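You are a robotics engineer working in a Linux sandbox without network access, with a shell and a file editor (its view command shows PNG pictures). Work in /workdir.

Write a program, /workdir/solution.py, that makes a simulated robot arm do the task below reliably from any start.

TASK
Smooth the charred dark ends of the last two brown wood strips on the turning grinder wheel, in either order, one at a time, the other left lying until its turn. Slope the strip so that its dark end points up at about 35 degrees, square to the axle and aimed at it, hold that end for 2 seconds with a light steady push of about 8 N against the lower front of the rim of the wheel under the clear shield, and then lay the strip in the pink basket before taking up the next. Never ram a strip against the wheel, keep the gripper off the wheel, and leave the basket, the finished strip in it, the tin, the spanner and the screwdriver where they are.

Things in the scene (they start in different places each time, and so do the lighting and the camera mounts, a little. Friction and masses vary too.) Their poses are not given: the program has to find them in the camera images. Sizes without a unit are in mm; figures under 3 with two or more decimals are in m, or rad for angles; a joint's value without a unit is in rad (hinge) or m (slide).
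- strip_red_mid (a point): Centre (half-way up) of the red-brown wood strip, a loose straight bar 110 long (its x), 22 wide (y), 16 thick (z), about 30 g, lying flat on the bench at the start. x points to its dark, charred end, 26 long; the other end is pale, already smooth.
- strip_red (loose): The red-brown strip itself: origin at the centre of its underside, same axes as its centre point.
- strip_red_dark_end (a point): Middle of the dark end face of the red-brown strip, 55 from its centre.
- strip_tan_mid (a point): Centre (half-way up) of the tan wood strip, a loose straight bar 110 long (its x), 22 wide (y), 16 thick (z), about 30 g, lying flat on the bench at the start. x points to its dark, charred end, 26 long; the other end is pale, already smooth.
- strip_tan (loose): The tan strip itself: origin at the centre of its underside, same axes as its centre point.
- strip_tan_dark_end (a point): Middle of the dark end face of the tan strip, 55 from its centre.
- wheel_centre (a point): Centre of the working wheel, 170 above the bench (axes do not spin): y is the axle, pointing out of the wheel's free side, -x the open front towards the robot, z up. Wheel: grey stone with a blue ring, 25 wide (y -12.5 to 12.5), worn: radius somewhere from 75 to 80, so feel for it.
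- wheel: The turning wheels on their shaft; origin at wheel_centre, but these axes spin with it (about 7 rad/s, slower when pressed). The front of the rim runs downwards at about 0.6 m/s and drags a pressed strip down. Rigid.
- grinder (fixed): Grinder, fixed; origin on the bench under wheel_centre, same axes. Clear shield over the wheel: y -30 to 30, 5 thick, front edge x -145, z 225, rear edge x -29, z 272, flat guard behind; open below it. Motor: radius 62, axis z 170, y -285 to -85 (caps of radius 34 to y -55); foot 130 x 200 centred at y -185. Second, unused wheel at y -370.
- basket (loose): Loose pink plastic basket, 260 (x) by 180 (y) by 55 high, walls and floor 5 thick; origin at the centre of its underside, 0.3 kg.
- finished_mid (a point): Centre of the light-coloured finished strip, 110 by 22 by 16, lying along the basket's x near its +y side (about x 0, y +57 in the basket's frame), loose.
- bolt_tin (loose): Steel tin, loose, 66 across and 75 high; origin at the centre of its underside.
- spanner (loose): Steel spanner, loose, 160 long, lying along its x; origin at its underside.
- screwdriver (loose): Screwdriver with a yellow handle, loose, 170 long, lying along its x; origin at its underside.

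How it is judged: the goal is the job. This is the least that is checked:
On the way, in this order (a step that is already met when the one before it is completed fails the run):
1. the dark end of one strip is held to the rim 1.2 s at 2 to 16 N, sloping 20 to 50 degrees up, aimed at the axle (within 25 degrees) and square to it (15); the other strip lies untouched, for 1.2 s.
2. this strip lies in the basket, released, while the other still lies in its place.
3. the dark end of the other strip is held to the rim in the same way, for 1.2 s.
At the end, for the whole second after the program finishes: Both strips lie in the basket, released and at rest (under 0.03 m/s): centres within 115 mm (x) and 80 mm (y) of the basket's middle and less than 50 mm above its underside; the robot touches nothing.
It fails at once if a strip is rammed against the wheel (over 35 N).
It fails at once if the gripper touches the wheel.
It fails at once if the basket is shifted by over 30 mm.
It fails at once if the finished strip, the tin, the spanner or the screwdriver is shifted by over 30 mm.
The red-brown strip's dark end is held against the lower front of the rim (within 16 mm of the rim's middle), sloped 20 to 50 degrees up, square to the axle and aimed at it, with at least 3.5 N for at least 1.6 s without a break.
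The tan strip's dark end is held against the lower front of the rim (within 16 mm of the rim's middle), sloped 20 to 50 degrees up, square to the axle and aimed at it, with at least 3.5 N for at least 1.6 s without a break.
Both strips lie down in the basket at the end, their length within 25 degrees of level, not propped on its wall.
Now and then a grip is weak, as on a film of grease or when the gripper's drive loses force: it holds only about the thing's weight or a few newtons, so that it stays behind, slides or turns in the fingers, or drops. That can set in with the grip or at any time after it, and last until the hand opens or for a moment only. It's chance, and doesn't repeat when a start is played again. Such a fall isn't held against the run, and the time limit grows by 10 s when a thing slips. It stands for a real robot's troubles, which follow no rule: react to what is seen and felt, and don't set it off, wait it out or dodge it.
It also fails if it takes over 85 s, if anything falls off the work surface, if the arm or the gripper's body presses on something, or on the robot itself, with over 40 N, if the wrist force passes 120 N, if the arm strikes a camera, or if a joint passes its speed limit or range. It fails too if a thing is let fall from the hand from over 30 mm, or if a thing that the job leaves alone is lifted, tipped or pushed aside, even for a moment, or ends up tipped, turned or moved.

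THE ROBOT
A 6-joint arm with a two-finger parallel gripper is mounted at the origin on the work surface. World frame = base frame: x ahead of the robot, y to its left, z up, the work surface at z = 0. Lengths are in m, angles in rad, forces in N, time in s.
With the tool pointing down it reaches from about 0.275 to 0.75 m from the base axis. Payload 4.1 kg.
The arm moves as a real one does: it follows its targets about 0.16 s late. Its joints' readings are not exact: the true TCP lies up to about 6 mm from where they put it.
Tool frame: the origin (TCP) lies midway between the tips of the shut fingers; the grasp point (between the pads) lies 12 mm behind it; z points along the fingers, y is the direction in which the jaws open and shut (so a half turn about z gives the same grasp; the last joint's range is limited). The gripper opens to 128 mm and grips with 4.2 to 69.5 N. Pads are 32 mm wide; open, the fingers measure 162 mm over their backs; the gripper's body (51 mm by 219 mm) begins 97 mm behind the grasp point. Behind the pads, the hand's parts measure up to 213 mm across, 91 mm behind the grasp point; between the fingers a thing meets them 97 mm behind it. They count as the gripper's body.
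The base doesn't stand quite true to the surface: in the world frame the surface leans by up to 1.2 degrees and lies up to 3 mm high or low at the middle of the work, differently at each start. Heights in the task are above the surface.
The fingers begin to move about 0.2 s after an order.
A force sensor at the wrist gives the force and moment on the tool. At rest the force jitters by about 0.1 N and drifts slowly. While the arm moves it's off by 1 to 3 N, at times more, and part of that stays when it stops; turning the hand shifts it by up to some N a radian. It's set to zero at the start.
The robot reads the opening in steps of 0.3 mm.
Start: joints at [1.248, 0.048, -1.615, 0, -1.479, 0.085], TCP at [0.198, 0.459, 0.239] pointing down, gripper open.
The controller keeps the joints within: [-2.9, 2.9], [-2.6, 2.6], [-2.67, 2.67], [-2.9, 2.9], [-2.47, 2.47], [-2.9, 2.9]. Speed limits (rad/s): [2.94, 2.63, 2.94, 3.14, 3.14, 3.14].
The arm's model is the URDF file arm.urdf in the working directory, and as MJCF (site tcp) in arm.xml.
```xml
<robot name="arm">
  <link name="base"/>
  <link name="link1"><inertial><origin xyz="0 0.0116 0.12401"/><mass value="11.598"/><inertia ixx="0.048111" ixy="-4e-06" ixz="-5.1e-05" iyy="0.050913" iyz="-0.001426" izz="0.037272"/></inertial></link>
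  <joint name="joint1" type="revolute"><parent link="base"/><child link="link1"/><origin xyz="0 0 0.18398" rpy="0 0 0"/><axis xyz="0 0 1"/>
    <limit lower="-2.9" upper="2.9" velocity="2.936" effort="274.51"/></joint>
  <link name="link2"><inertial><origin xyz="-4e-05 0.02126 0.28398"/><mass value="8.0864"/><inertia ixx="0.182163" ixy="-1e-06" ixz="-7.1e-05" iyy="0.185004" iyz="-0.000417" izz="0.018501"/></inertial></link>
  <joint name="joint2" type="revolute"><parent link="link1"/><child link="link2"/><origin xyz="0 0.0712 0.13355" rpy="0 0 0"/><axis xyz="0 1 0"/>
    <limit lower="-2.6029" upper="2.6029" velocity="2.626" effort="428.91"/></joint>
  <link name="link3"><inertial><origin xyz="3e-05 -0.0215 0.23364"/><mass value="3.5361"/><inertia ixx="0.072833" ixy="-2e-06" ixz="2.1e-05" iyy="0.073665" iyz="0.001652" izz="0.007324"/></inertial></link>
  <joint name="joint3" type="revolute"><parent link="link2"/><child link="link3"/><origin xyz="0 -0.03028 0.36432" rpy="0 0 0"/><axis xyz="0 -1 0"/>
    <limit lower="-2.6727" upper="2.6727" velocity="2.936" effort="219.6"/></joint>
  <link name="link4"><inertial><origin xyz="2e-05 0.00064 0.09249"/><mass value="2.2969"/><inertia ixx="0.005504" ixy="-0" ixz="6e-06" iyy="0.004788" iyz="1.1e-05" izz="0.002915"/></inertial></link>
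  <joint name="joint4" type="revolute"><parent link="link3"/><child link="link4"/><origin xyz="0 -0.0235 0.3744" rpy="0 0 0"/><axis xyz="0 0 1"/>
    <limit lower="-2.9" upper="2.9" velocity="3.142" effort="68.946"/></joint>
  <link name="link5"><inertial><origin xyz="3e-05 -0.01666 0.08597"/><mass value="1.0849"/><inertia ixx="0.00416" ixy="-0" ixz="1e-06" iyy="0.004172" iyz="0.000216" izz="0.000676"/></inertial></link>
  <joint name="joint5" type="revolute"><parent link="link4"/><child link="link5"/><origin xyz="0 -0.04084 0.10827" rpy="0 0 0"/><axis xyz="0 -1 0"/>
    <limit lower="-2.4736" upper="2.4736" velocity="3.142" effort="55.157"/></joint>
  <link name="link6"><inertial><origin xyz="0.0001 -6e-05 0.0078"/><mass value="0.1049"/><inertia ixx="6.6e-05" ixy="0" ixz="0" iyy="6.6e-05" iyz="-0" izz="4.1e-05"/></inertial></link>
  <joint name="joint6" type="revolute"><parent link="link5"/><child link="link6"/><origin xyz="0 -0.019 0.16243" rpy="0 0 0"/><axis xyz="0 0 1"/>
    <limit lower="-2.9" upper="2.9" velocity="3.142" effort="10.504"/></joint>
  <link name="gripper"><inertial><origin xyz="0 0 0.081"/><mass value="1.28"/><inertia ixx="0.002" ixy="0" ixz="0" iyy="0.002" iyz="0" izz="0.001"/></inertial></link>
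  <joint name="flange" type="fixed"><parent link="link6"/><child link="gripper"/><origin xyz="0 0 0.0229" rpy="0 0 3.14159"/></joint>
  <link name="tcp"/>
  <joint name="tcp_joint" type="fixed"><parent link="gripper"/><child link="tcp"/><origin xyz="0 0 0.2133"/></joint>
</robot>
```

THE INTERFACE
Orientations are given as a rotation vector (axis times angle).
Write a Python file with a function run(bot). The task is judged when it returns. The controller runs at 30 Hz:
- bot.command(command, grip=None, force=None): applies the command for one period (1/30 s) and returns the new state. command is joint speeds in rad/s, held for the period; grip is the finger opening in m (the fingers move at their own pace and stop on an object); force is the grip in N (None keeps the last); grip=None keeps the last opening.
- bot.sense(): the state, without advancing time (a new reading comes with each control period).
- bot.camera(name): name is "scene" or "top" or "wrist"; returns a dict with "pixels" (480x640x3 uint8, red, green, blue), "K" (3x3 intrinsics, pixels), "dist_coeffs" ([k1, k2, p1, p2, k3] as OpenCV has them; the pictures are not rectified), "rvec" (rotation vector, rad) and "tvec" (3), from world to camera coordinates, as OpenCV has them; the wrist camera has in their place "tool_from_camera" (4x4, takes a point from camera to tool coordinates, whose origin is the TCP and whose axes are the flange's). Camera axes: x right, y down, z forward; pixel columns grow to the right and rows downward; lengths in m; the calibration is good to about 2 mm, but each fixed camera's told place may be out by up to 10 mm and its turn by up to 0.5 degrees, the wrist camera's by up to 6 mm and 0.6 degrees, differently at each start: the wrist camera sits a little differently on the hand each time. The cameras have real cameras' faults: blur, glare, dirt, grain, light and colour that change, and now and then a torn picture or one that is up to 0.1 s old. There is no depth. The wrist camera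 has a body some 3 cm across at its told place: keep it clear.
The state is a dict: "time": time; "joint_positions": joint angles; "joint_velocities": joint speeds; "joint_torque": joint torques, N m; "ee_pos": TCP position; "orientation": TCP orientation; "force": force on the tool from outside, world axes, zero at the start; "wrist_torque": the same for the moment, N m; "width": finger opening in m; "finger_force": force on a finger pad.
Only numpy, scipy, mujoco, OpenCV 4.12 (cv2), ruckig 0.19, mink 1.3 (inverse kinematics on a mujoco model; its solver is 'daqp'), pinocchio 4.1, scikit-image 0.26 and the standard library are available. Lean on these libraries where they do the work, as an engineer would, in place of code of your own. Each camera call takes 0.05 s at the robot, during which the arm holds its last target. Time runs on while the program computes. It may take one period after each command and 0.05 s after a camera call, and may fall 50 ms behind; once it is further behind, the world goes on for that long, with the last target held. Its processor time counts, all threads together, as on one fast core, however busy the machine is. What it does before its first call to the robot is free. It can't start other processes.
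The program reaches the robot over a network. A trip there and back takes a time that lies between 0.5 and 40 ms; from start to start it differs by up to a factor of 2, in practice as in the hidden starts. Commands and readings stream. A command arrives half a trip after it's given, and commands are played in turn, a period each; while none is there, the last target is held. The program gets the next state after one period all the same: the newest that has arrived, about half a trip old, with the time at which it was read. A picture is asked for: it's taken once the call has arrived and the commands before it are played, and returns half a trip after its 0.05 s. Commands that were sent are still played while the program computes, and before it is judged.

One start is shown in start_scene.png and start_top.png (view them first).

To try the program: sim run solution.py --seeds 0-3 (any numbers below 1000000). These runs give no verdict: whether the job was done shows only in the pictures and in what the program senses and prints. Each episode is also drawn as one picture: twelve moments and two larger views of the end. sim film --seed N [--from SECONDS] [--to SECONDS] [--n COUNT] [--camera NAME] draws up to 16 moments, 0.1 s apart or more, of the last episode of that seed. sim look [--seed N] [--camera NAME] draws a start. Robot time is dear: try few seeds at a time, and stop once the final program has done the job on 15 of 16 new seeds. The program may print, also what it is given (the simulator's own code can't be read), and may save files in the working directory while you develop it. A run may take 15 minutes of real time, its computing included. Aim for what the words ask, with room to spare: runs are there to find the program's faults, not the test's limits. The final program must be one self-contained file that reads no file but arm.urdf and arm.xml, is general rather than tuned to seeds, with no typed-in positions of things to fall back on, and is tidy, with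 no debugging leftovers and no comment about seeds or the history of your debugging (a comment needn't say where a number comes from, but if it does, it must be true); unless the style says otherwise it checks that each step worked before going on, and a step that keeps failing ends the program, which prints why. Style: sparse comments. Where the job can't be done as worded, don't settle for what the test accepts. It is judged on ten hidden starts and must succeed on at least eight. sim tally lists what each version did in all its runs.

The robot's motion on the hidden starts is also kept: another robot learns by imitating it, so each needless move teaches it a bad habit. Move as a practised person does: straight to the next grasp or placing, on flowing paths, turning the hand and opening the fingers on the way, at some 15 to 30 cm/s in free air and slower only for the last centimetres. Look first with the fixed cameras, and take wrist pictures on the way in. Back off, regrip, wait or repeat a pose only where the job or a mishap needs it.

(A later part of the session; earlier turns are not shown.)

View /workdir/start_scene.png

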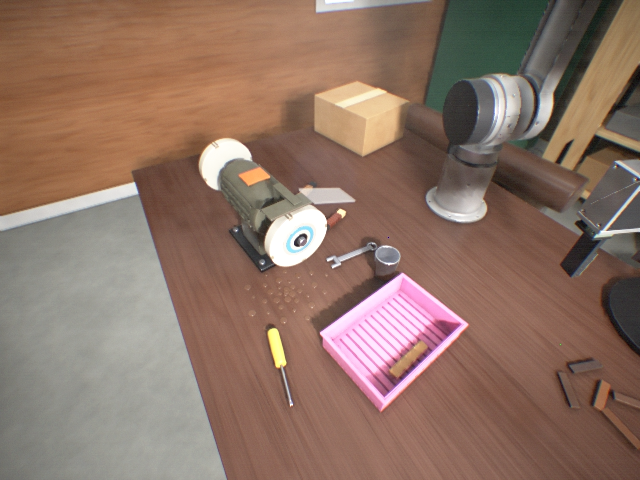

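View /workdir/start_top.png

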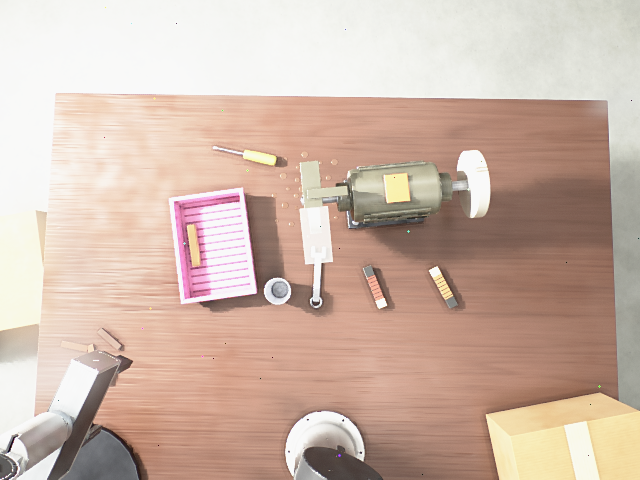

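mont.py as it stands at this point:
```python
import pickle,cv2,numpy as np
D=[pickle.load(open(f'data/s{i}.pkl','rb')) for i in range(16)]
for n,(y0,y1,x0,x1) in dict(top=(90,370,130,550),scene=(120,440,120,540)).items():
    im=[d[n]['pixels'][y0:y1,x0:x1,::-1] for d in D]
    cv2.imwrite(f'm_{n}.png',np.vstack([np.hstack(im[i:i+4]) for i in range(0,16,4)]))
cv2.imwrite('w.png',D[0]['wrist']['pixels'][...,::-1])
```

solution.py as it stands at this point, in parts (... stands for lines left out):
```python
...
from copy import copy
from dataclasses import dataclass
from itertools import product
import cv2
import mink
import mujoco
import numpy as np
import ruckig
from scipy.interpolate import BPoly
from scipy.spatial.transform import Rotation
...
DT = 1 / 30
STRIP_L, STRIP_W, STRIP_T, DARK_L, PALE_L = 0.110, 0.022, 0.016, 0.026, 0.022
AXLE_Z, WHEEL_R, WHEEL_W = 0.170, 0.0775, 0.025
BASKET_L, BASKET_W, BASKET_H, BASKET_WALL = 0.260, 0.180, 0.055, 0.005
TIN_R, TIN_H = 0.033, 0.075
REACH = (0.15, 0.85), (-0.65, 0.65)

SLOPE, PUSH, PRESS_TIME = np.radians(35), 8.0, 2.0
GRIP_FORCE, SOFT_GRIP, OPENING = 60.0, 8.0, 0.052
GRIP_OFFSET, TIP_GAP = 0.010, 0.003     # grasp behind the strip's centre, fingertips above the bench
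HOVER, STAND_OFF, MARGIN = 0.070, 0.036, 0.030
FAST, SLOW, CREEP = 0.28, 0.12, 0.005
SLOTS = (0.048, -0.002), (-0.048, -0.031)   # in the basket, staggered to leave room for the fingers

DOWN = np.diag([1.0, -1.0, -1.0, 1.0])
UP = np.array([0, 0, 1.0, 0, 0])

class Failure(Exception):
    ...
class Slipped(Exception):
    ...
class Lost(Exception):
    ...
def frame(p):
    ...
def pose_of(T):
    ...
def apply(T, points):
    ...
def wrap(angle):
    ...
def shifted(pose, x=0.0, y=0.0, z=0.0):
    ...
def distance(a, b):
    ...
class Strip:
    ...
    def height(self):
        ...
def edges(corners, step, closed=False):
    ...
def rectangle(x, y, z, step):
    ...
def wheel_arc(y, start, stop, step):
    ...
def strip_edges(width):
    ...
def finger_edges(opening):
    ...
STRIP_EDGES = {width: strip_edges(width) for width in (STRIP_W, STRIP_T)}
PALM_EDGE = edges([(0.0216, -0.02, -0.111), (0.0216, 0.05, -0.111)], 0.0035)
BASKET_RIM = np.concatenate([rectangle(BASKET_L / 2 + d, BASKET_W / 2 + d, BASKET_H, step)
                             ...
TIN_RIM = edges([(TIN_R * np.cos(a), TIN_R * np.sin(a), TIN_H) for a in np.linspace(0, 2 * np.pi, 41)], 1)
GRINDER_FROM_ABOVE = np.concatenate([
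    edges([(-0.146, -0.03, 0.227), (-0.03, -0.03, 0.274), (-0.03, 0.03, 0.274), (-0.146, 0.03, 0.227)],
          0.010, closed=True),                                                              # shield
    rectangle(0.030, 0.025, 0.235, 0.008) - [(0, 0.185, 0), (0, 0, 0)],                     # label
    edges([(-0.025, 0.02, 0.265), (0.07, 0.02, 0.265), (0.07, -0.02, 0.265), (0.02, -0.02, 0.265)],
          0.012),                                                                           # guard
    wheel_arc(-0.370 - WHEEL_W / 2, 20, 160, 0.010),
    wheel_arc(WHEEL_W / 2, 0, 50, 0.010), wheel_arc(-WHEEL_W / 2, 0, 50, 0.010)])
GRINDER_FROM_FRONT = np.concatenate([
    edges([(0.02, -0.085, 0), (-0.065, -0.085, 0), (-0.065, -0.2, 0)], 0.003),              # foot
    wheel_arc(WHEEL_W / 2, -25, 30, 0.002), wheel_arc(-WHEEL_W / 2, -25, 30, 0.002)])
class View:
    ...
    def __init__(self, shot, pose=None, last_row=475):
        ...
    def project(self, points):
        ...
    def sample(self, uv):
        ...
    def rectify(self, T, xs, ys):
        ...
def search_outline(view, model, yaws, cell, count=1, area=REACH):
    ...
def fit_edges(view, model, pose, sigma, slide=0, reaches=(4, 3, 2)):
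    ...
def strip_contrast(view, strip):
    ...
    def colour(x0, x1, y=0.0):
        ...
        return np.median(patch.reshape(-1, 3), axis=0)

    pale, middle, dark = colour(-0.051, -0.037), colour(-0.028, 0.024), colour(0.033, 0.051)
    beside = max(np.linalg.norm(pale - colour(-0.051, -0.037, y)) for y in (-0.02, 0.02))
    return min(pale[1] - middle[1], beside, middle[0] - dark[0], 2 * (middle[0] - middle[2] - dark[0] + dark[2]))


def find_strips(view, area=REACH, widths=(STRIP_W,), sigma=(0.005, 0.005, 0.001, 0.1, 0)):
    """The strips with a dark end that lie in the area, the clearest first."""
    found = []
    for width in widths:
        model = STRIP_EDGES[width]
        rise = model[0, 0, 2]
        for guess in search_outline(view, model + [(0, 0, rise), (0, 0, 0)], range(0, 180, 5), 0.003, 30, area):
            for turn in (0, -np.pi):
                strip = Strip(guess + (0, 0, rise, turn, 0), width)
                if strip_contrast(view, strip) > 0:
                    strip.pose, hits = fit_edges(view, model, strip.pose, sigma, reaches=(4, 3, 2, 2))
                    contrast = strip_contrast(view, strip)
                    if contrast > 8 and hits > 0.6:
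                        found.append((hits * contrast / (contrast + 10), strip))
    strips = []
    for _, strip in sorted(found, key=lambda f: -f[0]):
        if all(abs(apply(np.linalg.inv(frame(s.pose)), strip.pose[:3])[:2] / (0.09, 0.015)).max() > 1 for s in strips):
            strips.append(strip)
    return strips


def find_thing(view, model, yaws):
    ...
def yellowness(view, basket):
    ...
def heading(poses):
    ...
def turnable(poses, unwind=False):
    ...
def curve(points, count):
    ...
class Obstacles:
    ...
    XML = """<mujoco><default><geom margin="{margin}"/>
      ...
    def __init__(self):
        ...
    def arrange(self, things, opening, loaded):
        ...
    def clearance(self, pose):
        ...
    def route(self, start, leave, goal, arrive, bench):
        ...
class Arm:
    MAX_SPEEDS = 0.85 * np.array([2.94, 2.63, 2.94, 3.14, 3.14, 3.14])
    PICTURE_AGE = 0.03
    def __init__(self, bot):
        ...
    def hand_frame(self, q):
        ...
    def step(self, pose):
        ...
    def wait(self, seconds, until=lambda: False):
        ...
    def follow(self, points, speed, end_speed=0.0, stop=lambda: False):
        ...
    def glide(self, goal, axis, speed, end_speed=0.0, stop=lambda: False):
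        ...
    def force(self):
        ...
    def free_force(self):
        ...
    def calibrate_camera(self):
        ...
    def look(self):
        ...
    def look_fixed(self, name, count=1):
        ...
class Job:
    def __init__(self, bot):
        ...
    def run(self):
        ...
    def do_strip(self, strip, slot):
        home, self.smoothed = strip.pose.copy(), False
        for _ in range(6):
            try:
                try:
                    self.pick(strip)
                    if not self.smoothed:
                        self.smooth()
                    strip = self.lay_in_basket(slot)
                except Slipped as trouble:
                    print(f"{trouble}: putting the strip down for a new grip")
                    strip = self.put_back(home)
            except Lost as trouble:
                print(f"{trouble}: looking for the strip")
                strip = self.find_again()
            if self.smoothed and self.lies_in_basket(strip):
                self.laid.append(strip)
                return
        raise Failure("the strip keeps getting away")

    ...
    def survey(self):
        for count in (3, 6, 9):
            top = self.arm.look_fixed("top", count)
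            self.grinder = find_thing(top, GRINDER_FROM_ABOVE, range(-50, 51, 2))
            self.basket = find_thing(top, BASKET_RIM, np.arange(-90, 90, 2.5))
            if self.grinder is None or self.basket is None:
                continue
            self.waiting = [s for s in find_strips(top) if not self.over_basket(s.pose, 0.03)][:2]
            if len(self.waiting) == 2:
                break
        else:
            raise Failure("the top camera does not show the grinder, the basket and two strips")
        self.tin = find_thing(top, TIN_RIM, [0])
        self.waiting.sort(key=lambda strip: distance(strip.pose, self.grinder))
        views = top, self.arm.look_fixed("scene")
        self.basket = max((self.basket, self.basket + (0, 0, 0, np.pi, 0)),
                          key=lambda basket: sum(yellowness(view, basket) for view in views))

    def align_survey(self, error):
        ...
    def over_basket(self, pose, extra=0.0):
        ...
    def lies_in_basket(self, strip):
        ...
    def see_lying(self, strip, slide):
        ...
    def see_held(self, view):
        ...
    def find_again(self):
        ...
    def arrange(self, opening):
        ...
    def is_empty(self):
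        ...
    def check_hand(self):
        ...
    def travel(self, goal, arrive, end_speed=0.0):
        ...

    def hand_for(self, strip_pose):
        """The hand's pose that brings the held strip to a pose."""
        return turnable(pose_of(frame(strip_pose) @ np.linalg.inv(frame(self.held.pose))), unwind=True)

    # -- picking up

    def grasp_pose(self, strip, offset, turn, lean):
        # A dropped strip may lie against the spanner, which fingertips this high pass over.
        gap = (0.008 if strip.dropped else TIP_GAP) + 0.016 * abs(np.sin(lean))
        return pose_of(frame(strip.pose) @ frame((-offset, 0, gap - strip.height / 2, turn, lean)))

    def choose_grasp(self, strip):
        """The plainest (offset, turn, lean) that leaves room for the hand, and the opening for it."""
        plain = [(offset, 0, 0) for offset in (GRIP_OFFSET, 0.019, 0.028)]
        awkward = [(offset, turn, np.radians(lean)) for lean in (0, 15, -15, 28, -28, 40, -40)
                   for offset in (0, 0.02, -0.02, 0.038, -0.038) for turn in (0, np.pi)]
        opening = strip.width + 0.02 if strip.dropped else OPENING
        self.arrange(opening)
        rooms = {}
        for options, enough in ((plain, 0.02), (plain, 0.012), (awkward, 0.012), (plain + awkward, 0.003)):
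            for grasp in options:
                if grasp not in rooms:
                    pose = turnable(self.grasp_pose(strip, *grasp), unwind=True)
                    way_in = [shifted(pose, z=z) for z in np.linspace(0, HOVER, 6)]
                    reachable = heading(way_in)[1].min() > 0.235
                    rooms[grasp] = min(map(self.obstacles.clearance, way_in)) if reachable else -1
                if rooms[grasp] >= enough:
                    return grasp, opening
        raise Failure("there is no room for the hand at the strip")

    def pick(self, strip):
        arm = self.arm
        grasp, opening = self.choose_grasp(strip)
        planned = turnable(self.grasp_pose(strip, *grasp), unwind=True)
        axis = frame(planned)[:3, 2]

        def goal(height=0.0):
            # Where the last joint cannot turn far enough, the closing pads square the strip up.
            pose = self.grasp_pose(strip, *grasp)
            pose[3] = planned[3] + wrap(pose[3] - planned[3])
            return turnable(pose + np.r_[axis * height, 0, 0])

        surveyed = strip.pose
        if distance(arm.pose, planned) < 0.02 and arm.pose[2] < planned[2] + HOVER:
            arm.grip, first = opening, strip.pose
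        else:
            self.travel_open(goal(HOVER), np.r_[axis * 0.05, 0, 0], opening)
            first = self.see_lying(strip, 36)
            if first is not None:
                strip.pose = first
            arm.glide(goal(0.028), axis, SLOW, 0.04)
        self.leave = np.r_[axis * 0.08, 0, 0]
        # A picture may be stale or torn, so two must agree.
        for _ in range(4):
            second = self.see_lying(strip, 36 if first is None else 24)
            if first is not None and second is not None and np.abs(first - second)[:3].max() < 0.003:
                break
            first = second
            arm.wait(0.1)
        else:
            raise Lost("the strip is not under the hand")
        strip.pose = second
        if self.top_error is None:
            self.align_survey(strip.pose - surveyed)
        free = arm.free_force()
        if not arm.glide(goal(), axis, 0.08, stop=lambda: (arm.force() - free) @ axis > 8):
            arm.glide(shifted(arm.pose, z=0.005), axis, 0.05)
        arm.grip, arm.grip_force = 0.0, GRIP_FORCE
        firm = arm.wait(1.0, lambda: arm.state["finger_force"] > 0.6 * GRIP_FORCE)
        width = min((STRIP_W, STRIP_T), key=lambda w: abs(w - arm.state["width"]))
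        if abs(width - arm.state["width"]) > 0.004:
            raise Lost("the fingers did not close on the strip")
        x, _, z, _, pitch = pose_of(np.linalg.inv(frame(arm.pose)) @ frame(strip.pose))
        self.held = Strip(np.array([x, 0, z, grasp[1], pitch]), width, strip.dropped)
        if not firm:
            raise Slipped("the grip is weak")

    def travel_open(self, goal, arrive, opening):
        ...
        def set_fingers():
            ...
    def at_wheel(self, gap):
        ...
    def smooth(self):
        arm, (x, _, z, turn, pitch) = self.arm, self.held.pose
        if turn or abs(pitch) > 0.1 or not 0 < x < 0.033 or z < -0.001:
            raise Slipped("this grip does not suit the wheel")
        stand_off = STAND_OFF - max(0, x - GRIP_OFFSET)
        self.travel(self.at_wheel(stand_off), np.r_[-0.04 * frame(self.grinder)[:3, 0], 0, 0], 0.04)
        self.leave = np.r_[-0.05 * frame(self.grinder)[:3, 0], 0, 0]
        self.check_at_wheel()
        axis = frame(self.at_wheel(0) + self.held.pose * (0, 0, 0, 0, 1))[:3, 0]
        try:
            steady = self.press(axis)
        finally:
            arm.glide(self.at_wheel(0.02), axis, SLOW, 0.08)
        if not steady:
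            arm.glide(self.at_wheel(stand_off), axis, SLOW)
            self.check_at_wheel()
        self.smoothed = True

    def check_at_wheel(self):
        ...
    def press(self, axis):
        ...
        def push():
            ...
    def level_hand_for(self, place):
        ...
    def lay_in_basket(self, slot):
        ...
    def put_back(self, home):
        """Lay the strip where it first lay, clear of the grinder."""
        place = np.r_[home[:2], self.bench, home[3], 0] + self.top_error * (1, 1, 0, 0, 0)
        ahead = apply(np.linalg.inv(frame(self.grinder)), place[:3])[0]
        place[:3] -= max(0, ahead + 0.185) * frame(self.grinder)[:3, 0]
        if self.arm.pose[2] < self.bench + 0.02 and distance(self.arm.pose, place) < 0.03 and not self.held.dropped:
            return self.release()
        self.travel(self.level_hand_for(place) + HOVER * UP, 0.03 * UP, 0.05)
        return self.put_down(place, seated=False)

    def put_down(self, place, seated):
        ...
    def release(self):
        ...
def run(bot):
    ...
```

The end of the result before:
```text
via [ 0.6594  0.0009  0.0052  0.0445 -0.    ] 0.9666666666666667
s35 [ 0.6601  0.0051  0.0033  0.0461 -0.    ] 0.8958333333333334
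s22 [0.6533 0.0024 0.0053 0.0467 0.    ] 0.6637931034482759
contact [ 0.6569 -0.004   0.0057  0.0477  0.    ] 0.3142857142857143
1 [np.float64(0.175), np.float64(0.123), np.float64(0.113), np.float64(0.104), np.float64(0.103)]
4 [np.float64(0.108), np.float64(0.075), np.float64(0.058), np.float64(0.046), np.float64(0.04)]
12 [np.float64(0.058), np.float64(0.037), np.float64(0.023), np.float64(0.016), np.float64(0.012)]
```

```bash
cd /workdir; cat > a6.py <<'E'
exec(open('a5.py').read().split('for tg')[0])
ims=[]
g=np.array([.657,.0062,.004,.046,0])
for tg,sh,s,t0 in pics:
    if tg not in('s35','s22'):continue
    H=j.arm.hand_frame(s['joint_positions']);v=View(sh,H@j.arm.camera_in_hand)
    f=3.5;x0,y0=200,0
    im=cv2.resize((255*(sh['pixels'][y0:240,x0:640,::-1]/255)**.6).astype(np.uint8),None,fx=f,fy=f,interpolation=cv2.INTER_CUBIC)
    for q in v.project(apply(frame(g),GRINDER_FROM_FRONT[::2,0])):cv2.circle(im,tuple(((q-(x0,y0)+.5)*f).astype(int)),2,(0,255,0),-1)
    for q in v.project(apply(frame(g),GRINDER_FROM_FRONT[:66:2,0]+(0,0,.012))):cv2.circle(im,tuple(((q-(x0,y0)+.5)*f).astype(int)),2,(0,0,255),-1)
    ims.append(im)
cv2.imwrite('z1.png',np.vstack(ims))
ims=[]
for i in (7,10,8):
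  d=pickle.load(open(f'data/s{i}.pkl','rb'));H=j.arm.hand_frame(d['s']['joint_positions']);row=[]
  for n,(x0,y0) in (('scene',(480,120)),('top',(0,320))):
    v=View(d[n]);im=cv2.resize(d[n]['pixels'][y0:y0+160,x0:x0+160,::-1],None,fx=3.5,fy=3.5,interpolation=cv2.INTER_CUBIC)
    for z in(.109,.203):
        for q in v.project(apply(H,rectangle(.0255,.11,z,.01)[:,0])):cv2.circle(im,tuple(((q-(x0,y0)+.5)*3.5).astype(int)),2,(0,255,0),-1)
    row.append(im)
  ims.append(np.vstack(row))
cv2.imwrite('z2.png',np.hstack(ims))
E
python a6.py
```

View /workdir/z1.png

View /workdir/z2.png

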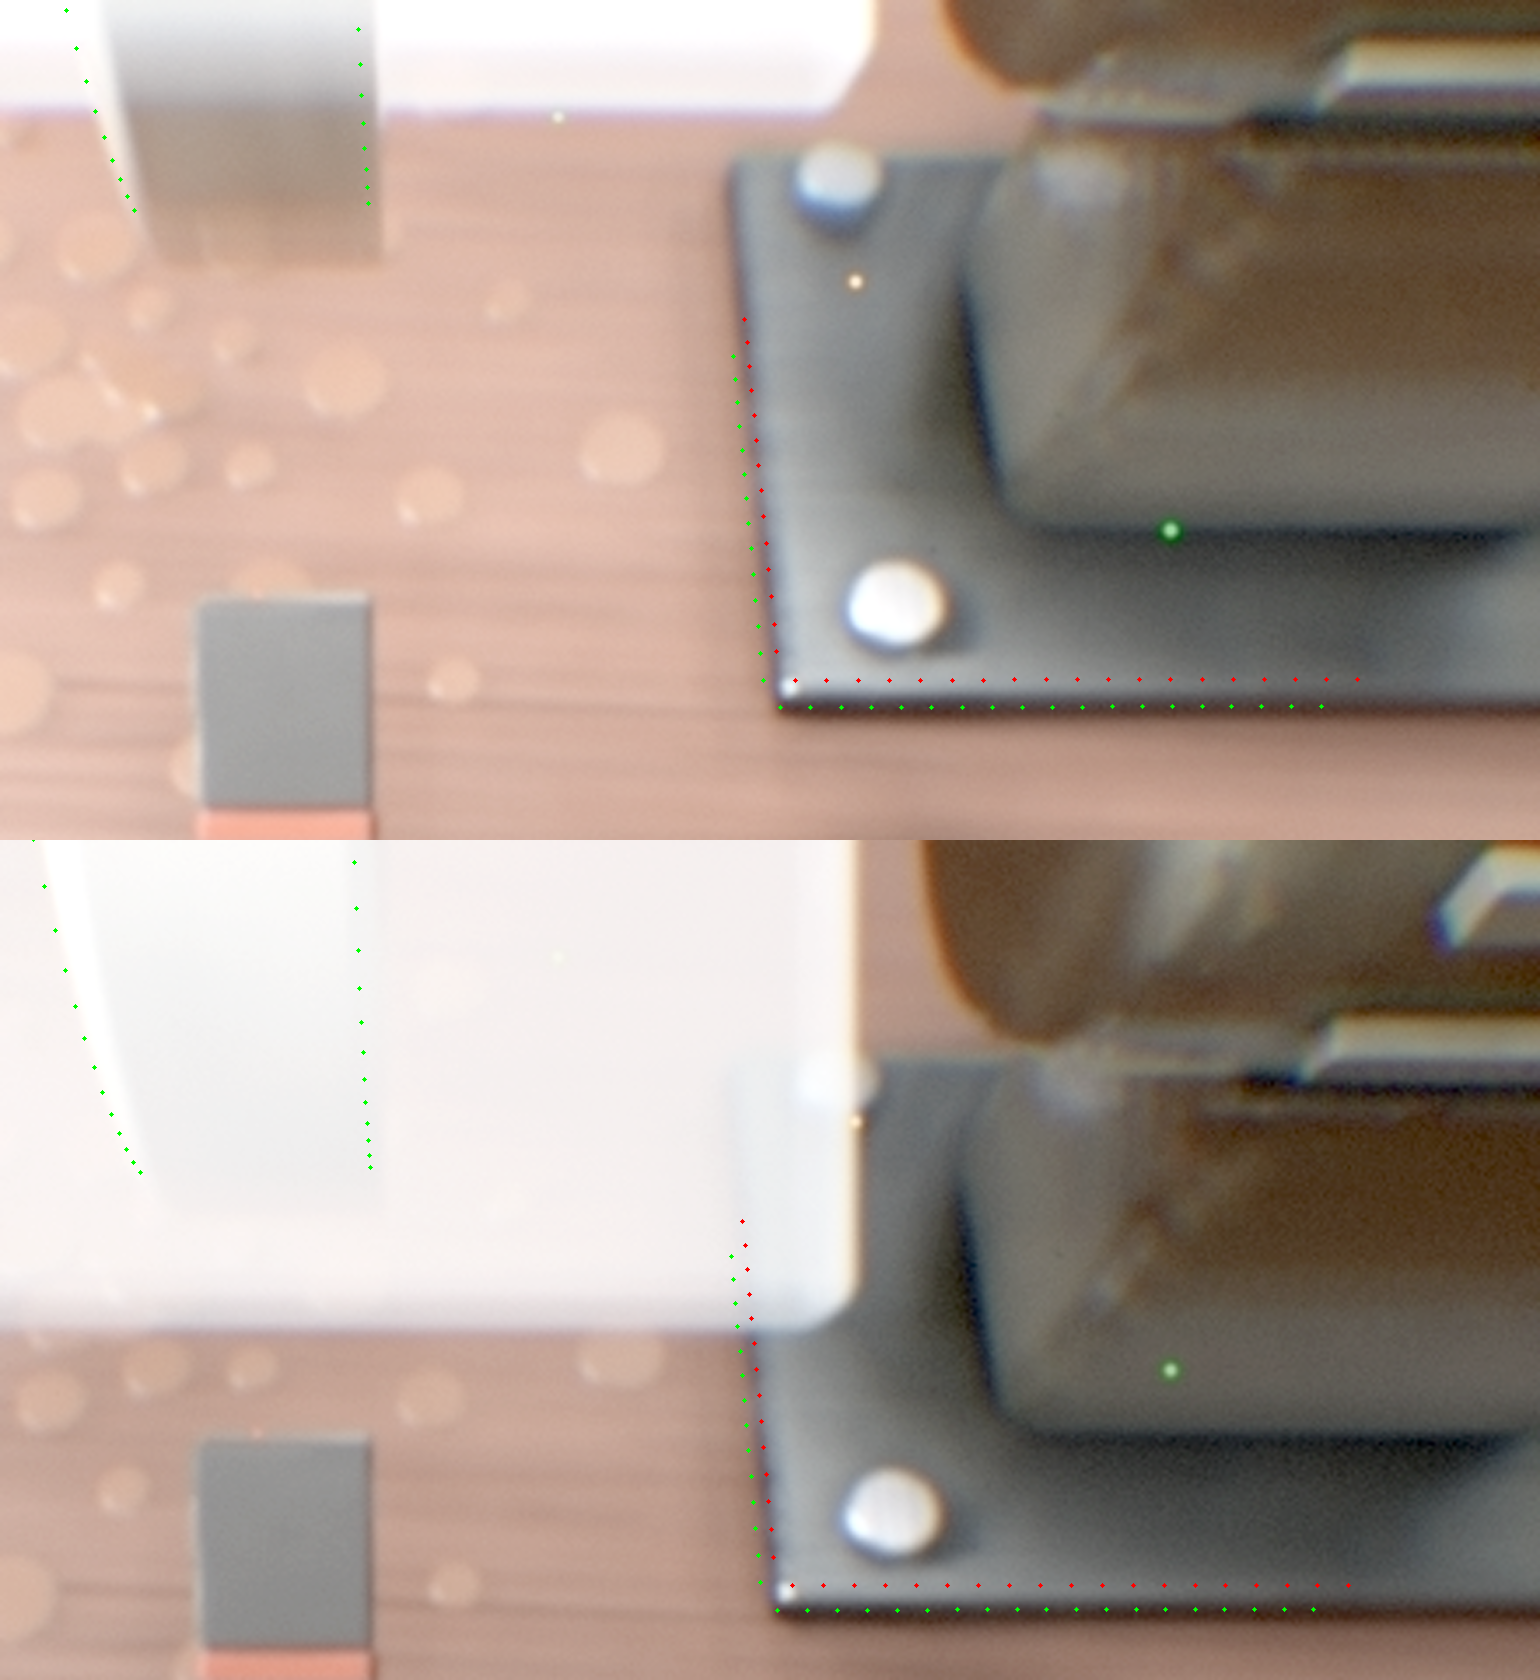

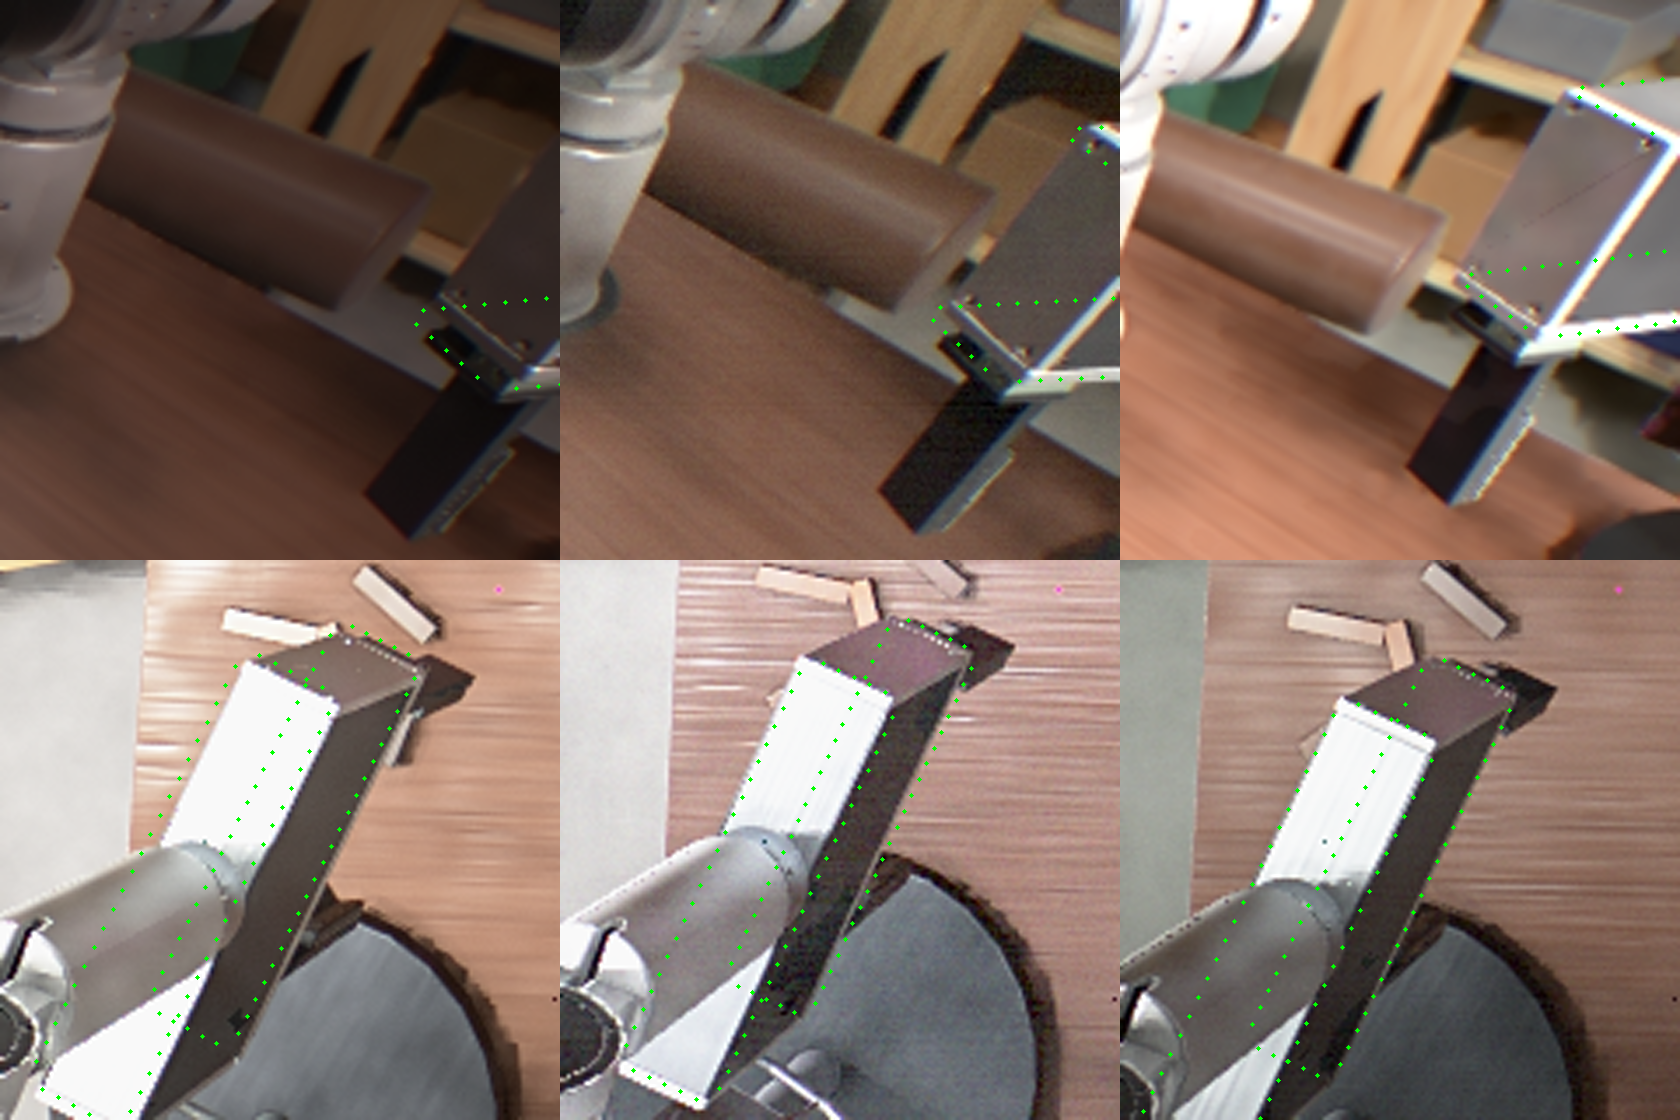

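```bash
cd /workdir; cat > ed.py <<'E'
class Ed:
    def __enter__(s): s.t=open('solution.py').read(); return s
    def __call__(s,a,b):
        assert a in s.t,a
        s.t=s.t.replace(a,b)
    def between(s,a,b,new):
        i=s.t.index(a); j=s.t.index(b,i); s.t=s.t[:i]+new+s.t[j:]
    def __exit__(s,e,*a):
        if e is None: open('solution.py','w').write(s.t)
E
python - <<'E'
from ed import Ed
with Ed() as r:
    r("0.070, 0.036, 0.030","0.070, 0.044, 0.030")
    r.between("    def grasp_pose","        def goal(",'''    def grasp_pose(self, strip, offset, turn, lean, skew):
        # A dropped strip may lie against the spanner, which fingertips this high pass over.
        gap = (0.008 if strip.dropped else TIP_GAP) + 0.016 * abs(np.sin(lean))
        return pose_of(frame(strip.pose) @ frame((-offset, 0, gap - strip.height / 2, turn + skew, lean)))

    def choose_grasp(self, strip):
        """The plainest (offset, turn, lean, skew) that leaves room for the hand, and that room."""
        plain = [(offset, 0, 0, skew) for skew in (0, 0.2, -0.2) for offset in (GRIP_OFFSET, 0.002, 0.019, 0.028)]
        awkward = [(offset, turn, np.radians(lean), 0) for lean in (0, 15, -15, 28, -28, 40, -40)
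                   for offset in (0, 0.02, -0.02, 0.038, -0.038) for turn in (0, np.pi)]
        rooms = {}
        for options, enough in ((plain[:4], 0.014), (plain, 0.008), (awkward, 0.01), (plain + awkward, 0.003)):
            for grasp in options:
                if grasp not in rooms:
                    wanted = self.grasp_pose(strip, *grasp)
                    pose = turnable(wanted, unwind=True)
                    way_in = [shifted(pose, z=z) for z in np.linspace(0, HOVER, 6)]
                    askew = abs(wrap(pose[3] - wanted[3]) + grasp[3])
                    possible = heading(way_in)[1].min() > 0.235 and askew < 0.3
                    rooms[grasp] = min(map(self.obstacles.clearance, way_in)) if possible else -1
                if rooms[grasp] >= enough:
                    return grasp, rooms[grasp]
        raise Failure("there is no room for the hand at the strip")

    def pick(self, strip):
        arm = self.arm
        opening = strip.width + 0.022 if strip.dropped else OPENING
        self.arrange(opening)
        grasp, room = self.choose_grasp(strip)
        planned = turnable(self.grasp_pose(strip, *grasp), unwind=True)
        axis = frame(planned)[:3, 2]

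''')
    r('''            self.travel_open(goal(HOVER), np.r_[axis * 0.05, 0, 0], opening)''','''            # Until the wrist camera has confirmed the survey, keep the full margin from the grinder.
            shy = (MARGIN - room) * frame(self.grinder)[:3, 0] * (self.top_error is None)
            self.travel_open(goal(HOVER) - np.r_[shy, 0, 0], np.r_[axis * 0.05, 0, 0], opening)''')
    r("or not 0 < x < 0.033","or not -0.003 < x < 0.033")
    r("STAND_OFF - max(0, x - GRIP_OFFSET)","STAND_OFF + GRIP_OFFSET - x")
    r("home, self.smoothed = strip.pose.copy(), False","home, self.smoothed = strip.pose, False")
    r("home[3], 0] + self.top_error * (1, 1, 0, 0, 0)","home[3], 0]")
E
cat > hooks.py <<'E'

import pickle as _pk, time as _tm, sys as _sys, traceback as _tb, os as _os
np.set_printoptions(linewidth=200,suppress=True,precision=4)
_L={'log':[],'pics':[],'ev':[]}; _J=[None]
def _t(): return _J[0].arm.state['time'] if _J[0] else 0
def _say(*a):
    _L['ev'].append('%5.2f '%_t()+' '.join(str(x) for x in a))
_fe=fit_edges
def fit_edges(view,model,pose,sigma,*a,**k):
    p,h=_fe(view,model,pose,sigma,*a,**k); n=_sys._getframe(1).f_code.co_name
    if n not in('find_strips',):
        _say('   fit',n,'d',((p-pose)*1e3).round(1),'p',p.round(4),'hits %.2f'%h)
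        if hasattr(view,'uv'): view.uv.append(view.project(apply(frame(p),model[:,0])))
    return p,h
_vi=View.__init__
def _vinit(s,shot,*a,**k):
    _vi(s,shot,*a,**k); s.uv=[]; _L['pics'].append((_t(),shot,s.uv,s.pose.copy()))
View.__init__=_vinit
_st=Arm.step
def _step(s,p):
    _st(s,p); _L['log'].append(dict(s.state,p=p.copy(),q=s.target.copy(),ph=_ph[-1]))
Arm.step=_step
_ph=['']
def _wrap(n):
    f=getattr(Job,n)
    def g(s,*a,**k):
        _J[0]=s; _ph.append(n)
        if n!='choose_grasp': _say(n)
        try:
            r=f(s,*a,**k)
            if n=='choose_grasp':_say(n,r)
            if n=='press': _say('pressed',r)
            return r
        except Exception as e: _say('EXC',n,repr(e)); raise
        finally:_ph.pop()
    setattr(Job,n,g)
for _n in 'survey pick choose_grasp smooth press lay_in_basket put_back put_down release find_again'.split(): _wrap(_n)
_run=run
def run(bot):
    try:_run(bot)
    except Exception: print(_tb.format_exc())
    finally: _pk.dump(_L,open('/workdir/data/last.pkl','wb'))
E
cat > rep.py <<'E'
import pickle,sys,cv2,numpy as np
np.set_printoptions(linewidth=200,suppress=True,precision=1)
seed=sys.argv[1];L=pickle.load(open(f'data/r{seed}.pkl','rb'));log=L['log']
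if '-v' in sys.argv: print('\n'.join(L['ev']))
import itertools
for ph,g in itertools.groupby(log,lambda l:l['ph']):
    g=list(g);F=np.array([l['force'] for l in g]);F-=F[0]
    if ph in('press','put_down','pick'):
        print(' ',ph,'t %.1f-%.1f'%(g[0]['time'],g[-1]['time']),'maxF %.1f'%np.linalg.norm(F,axis=1).max(),end=';')
        if ph=='press':
            p=g[-1]['p'];u=np.array([np.cos(p[3])*.819,np.sin(p[3])*.819,.574]);f=-F@u;i=np.argmax(f>2.5)
            print(' contact at +%.1fs'%(g[i]['time']-g[0]['time']),'f',f[i::7],'q3 %.3f'%min(l['q'][2] for l in g))
print()
ims=[]
for t,sh,uvs,pose in L['pics']:
    im=sh['pixels'][...,::-1].astype(np.uint8).copy()
    for uv in uvs:
        for q in np.clip(uv,-1e4,1e4):cv2.circle(im,tuple(q.round().astype(int)),1,(0,255,0),-1)
    ims.append(cv2.resize(cv2.putText(im,'%.1f'%t,(5,470),0,1,(0,255,255),2),None,fx=.6,fy=.6,interpolation=cv2.INTER_AREA))
while len(ims)%5:ims.append(ims[0]*0)
cv2.imwrite(f'data/v{seed}.png',np.vstack([np.hstack(ims[i:i+5]) for i in range(0,len(ims),5)]))
E
cat > go.sh <<'E'
cat solution.py hooks.py > dev.py
V=$1; shift
for s in "$@"; do sim run dev.py --seeds $s | grep -v '^1 run'; mv data/last.pkl data/r$s.pkl; python rep.py $s $V; done
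E
bash go.sh -v 10
```

```text
seed 10: ran (19.98 s, 1.23 s of it while the program computed)
  peaks (forces smoothed over 0.04 s; joint_speed as a share of its limit): {'wrist_N': 1.31, 'joint_speed': 0.52}
  printed:
    the fingers did not close on the strip: looking for the strip
    the strip is not under the hand: looking for the strip
    the fingers did not close on the strip: looking for the strip
    the fingers did not close on the strip: looking for the strip
    the fingers did not close on the strip: looking for the strip
    the fingers did not close on the strip: looking for the strip
    stopped: the strip keeps getting away
seed 10 drawn, picture: /workdir/pics/film_20_10.png
 0.00    fit calibrate_camera d [-3.2 -2.1  3.4 -2.   0.   4.3] p [-0.0032 -0.0021  0.0034 -0.002   0.      0.0043] hits 0.98
 0.00    fit calibrate_camera d [-0.2  0.2 -0.1 -0.  -1.2  1.1] p [-0.0034 -0.0019  0.0033 -0.002  -0.0012  0.0054] hits 0.97
 0.00 survey
 0.00    fit find_thing d [-2.  -0.8 -3.9 11.2 -0. ] p [ 0.652   0.0052 -0.0039  0.0461 -0.    ] hits 0.99
 0.00    fit find_thing d [  0.9   0.4   3.9 -19.5  -0. ] p [ 0.5269  0.3224  0.0039 -0.0631 -0.    ] hits 0.98
 0.00    fit find_thing d [-1.2  0.7  0.2 -0.   0. ] p [ 0.4088  0.1107  0.0002 -0.      0.    ] hits 1.00
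 0.00 pick
 0.00 choose_grasp ((0.01, 0, 0, 0), np.float64(0.022602904998572777))
 4.02    fit see_lying d [  2.1  -4.1  12.4 -23.7   0. ] p [ 0.4376 -0.1507  0.0205  2.8432  0.    ] hits 0.59
 4.51    fit see_lying d [-1.7  3.6  8.3  7.1 -0. ] p [ 0.4359 -0.1471  0.0288  2.8503  0.    ] hits 0.78
 4.70    fit see_lying d [-1.3  3.8 10.8  8.4 -0. ] p [ 0.4363 -0.1469  0.0312  2.8516  0.    ] hits 0.79
 6.17 EXC pick Lost('the fingers did not close on the strip')
 6.17 find_again
 6.87 pick
 6.87 choose_grasp ((0.01, 0, 0, 0), np.float64(0.0221314332225554))
 7.08    fit see_lying d [ 3.  -0.5  1.7 -3.  22.9] p [ 0.439  -0.1465  0.0333  2.8516  0.0044] hits 0.70
 7.28    fit see_lying d [ 12.5  -3.2   2.3   7.7 -25.1] p [ 0.4485 -0.1492  0.0339  2.8624 -0.0436] hits 0.71
 7.47    fit see_lying d [ 12.3  -3.1   2.6   7.5 -21.1] p [ 0.4483 -0.1491  0.0341  2.8621 -0.0396] hits 0.68
 7.67    fit see_lying d [ 12.2  -2.9   3.    6.7 -16.2] p [ 0.4483 -0.1489  0.0346  2.8614 -0.0347] hits 0.75
 7.77 EXC pick Lost('the strip is not under the hand')
 7.77 find_again
 8.46 pick
 8.46 choose_grasp ((0.01, 0, 0, 0), np.float64(0.02236183069635229))
 8.70    fit see_lying d [  0.3   0.1   0.5   7.  -28.4] p [ 0.4363 -0.1461  0.0312  2.8576 -0.0321] hits 0.71
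10.10 EXC pick Lost('the fingers did not close on the strip')
10.10 find_again
10.79 pick
10.79 choose_grasp ((0.01, 0, 0, 0), np.float64(0.02284106943454598))
11.02    fit see_lying d [  4.4  -1.1   0.9   8.3 -40.7] p [ 0.4362 -0.1455  0.033   2.868  -0.0757] hits 0.74
11.22    fit see_lying d [  4.5  -1.1   0.8   9.6 -46.8] p [ 0.4363 -0.1455  0.0328  2.8693 -0.0819] hits 0.72
12.65 EXC pick Lost('the fingers did not close on the strip')
12.65 find_again
13.34 pick
13.34 choose_grasp ((0.01, 0, 0, 0), np.float64(0.022566308792244433))
13.57    fit see_lying d [ 3.7 -1.   0.5 -1.9  6.7] p [ 0.4345 -0.1445  0.0332  2.8516 -0.0119] hits 0.72
13.76    fit see_lying d [ 3.6 -1.   0.4 -3.6 12.2] p [ 0.4345 -0.1445  0.0331  2.8499 -0.0064] hits 0.71
15.26 EXC pick Lost('the fingers did not close on the strip')
15.26 find_again
15.95 pick
15.95 choose_grasp ((0.01, 0, 0, 0), np.float64(0.022947918927806923))
16.16    fit see_lying d [ 3.2 -0.8  0.7 -4.3 16.4] p [ 0.4359 -0.1459  0.032   2.8548 -0.0247] hits 0.71
16.35    fit see_lying d [ 3.  -0.7  1.  -6.1 28.1] p [ 0.4357 -0.1458  0.0323  2.853  -0.0131] hits 0.76
17.62 EXC pick Lost('the fingers did not close on the strip')
17.62 find_again
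  pick t 0.9-6.2 maxF 4.2;  pick t 7.1-7.8 maxF 0.4;  pick t 8.7-10.1 maxF 0.8;  pick t 11.1-12.7 maxF 1.0;  pick t 13.6-15.3 maxF 1.3;  pick t 16.2-17.6 maxF 0.6;
```

View /workdir/data/v10.png

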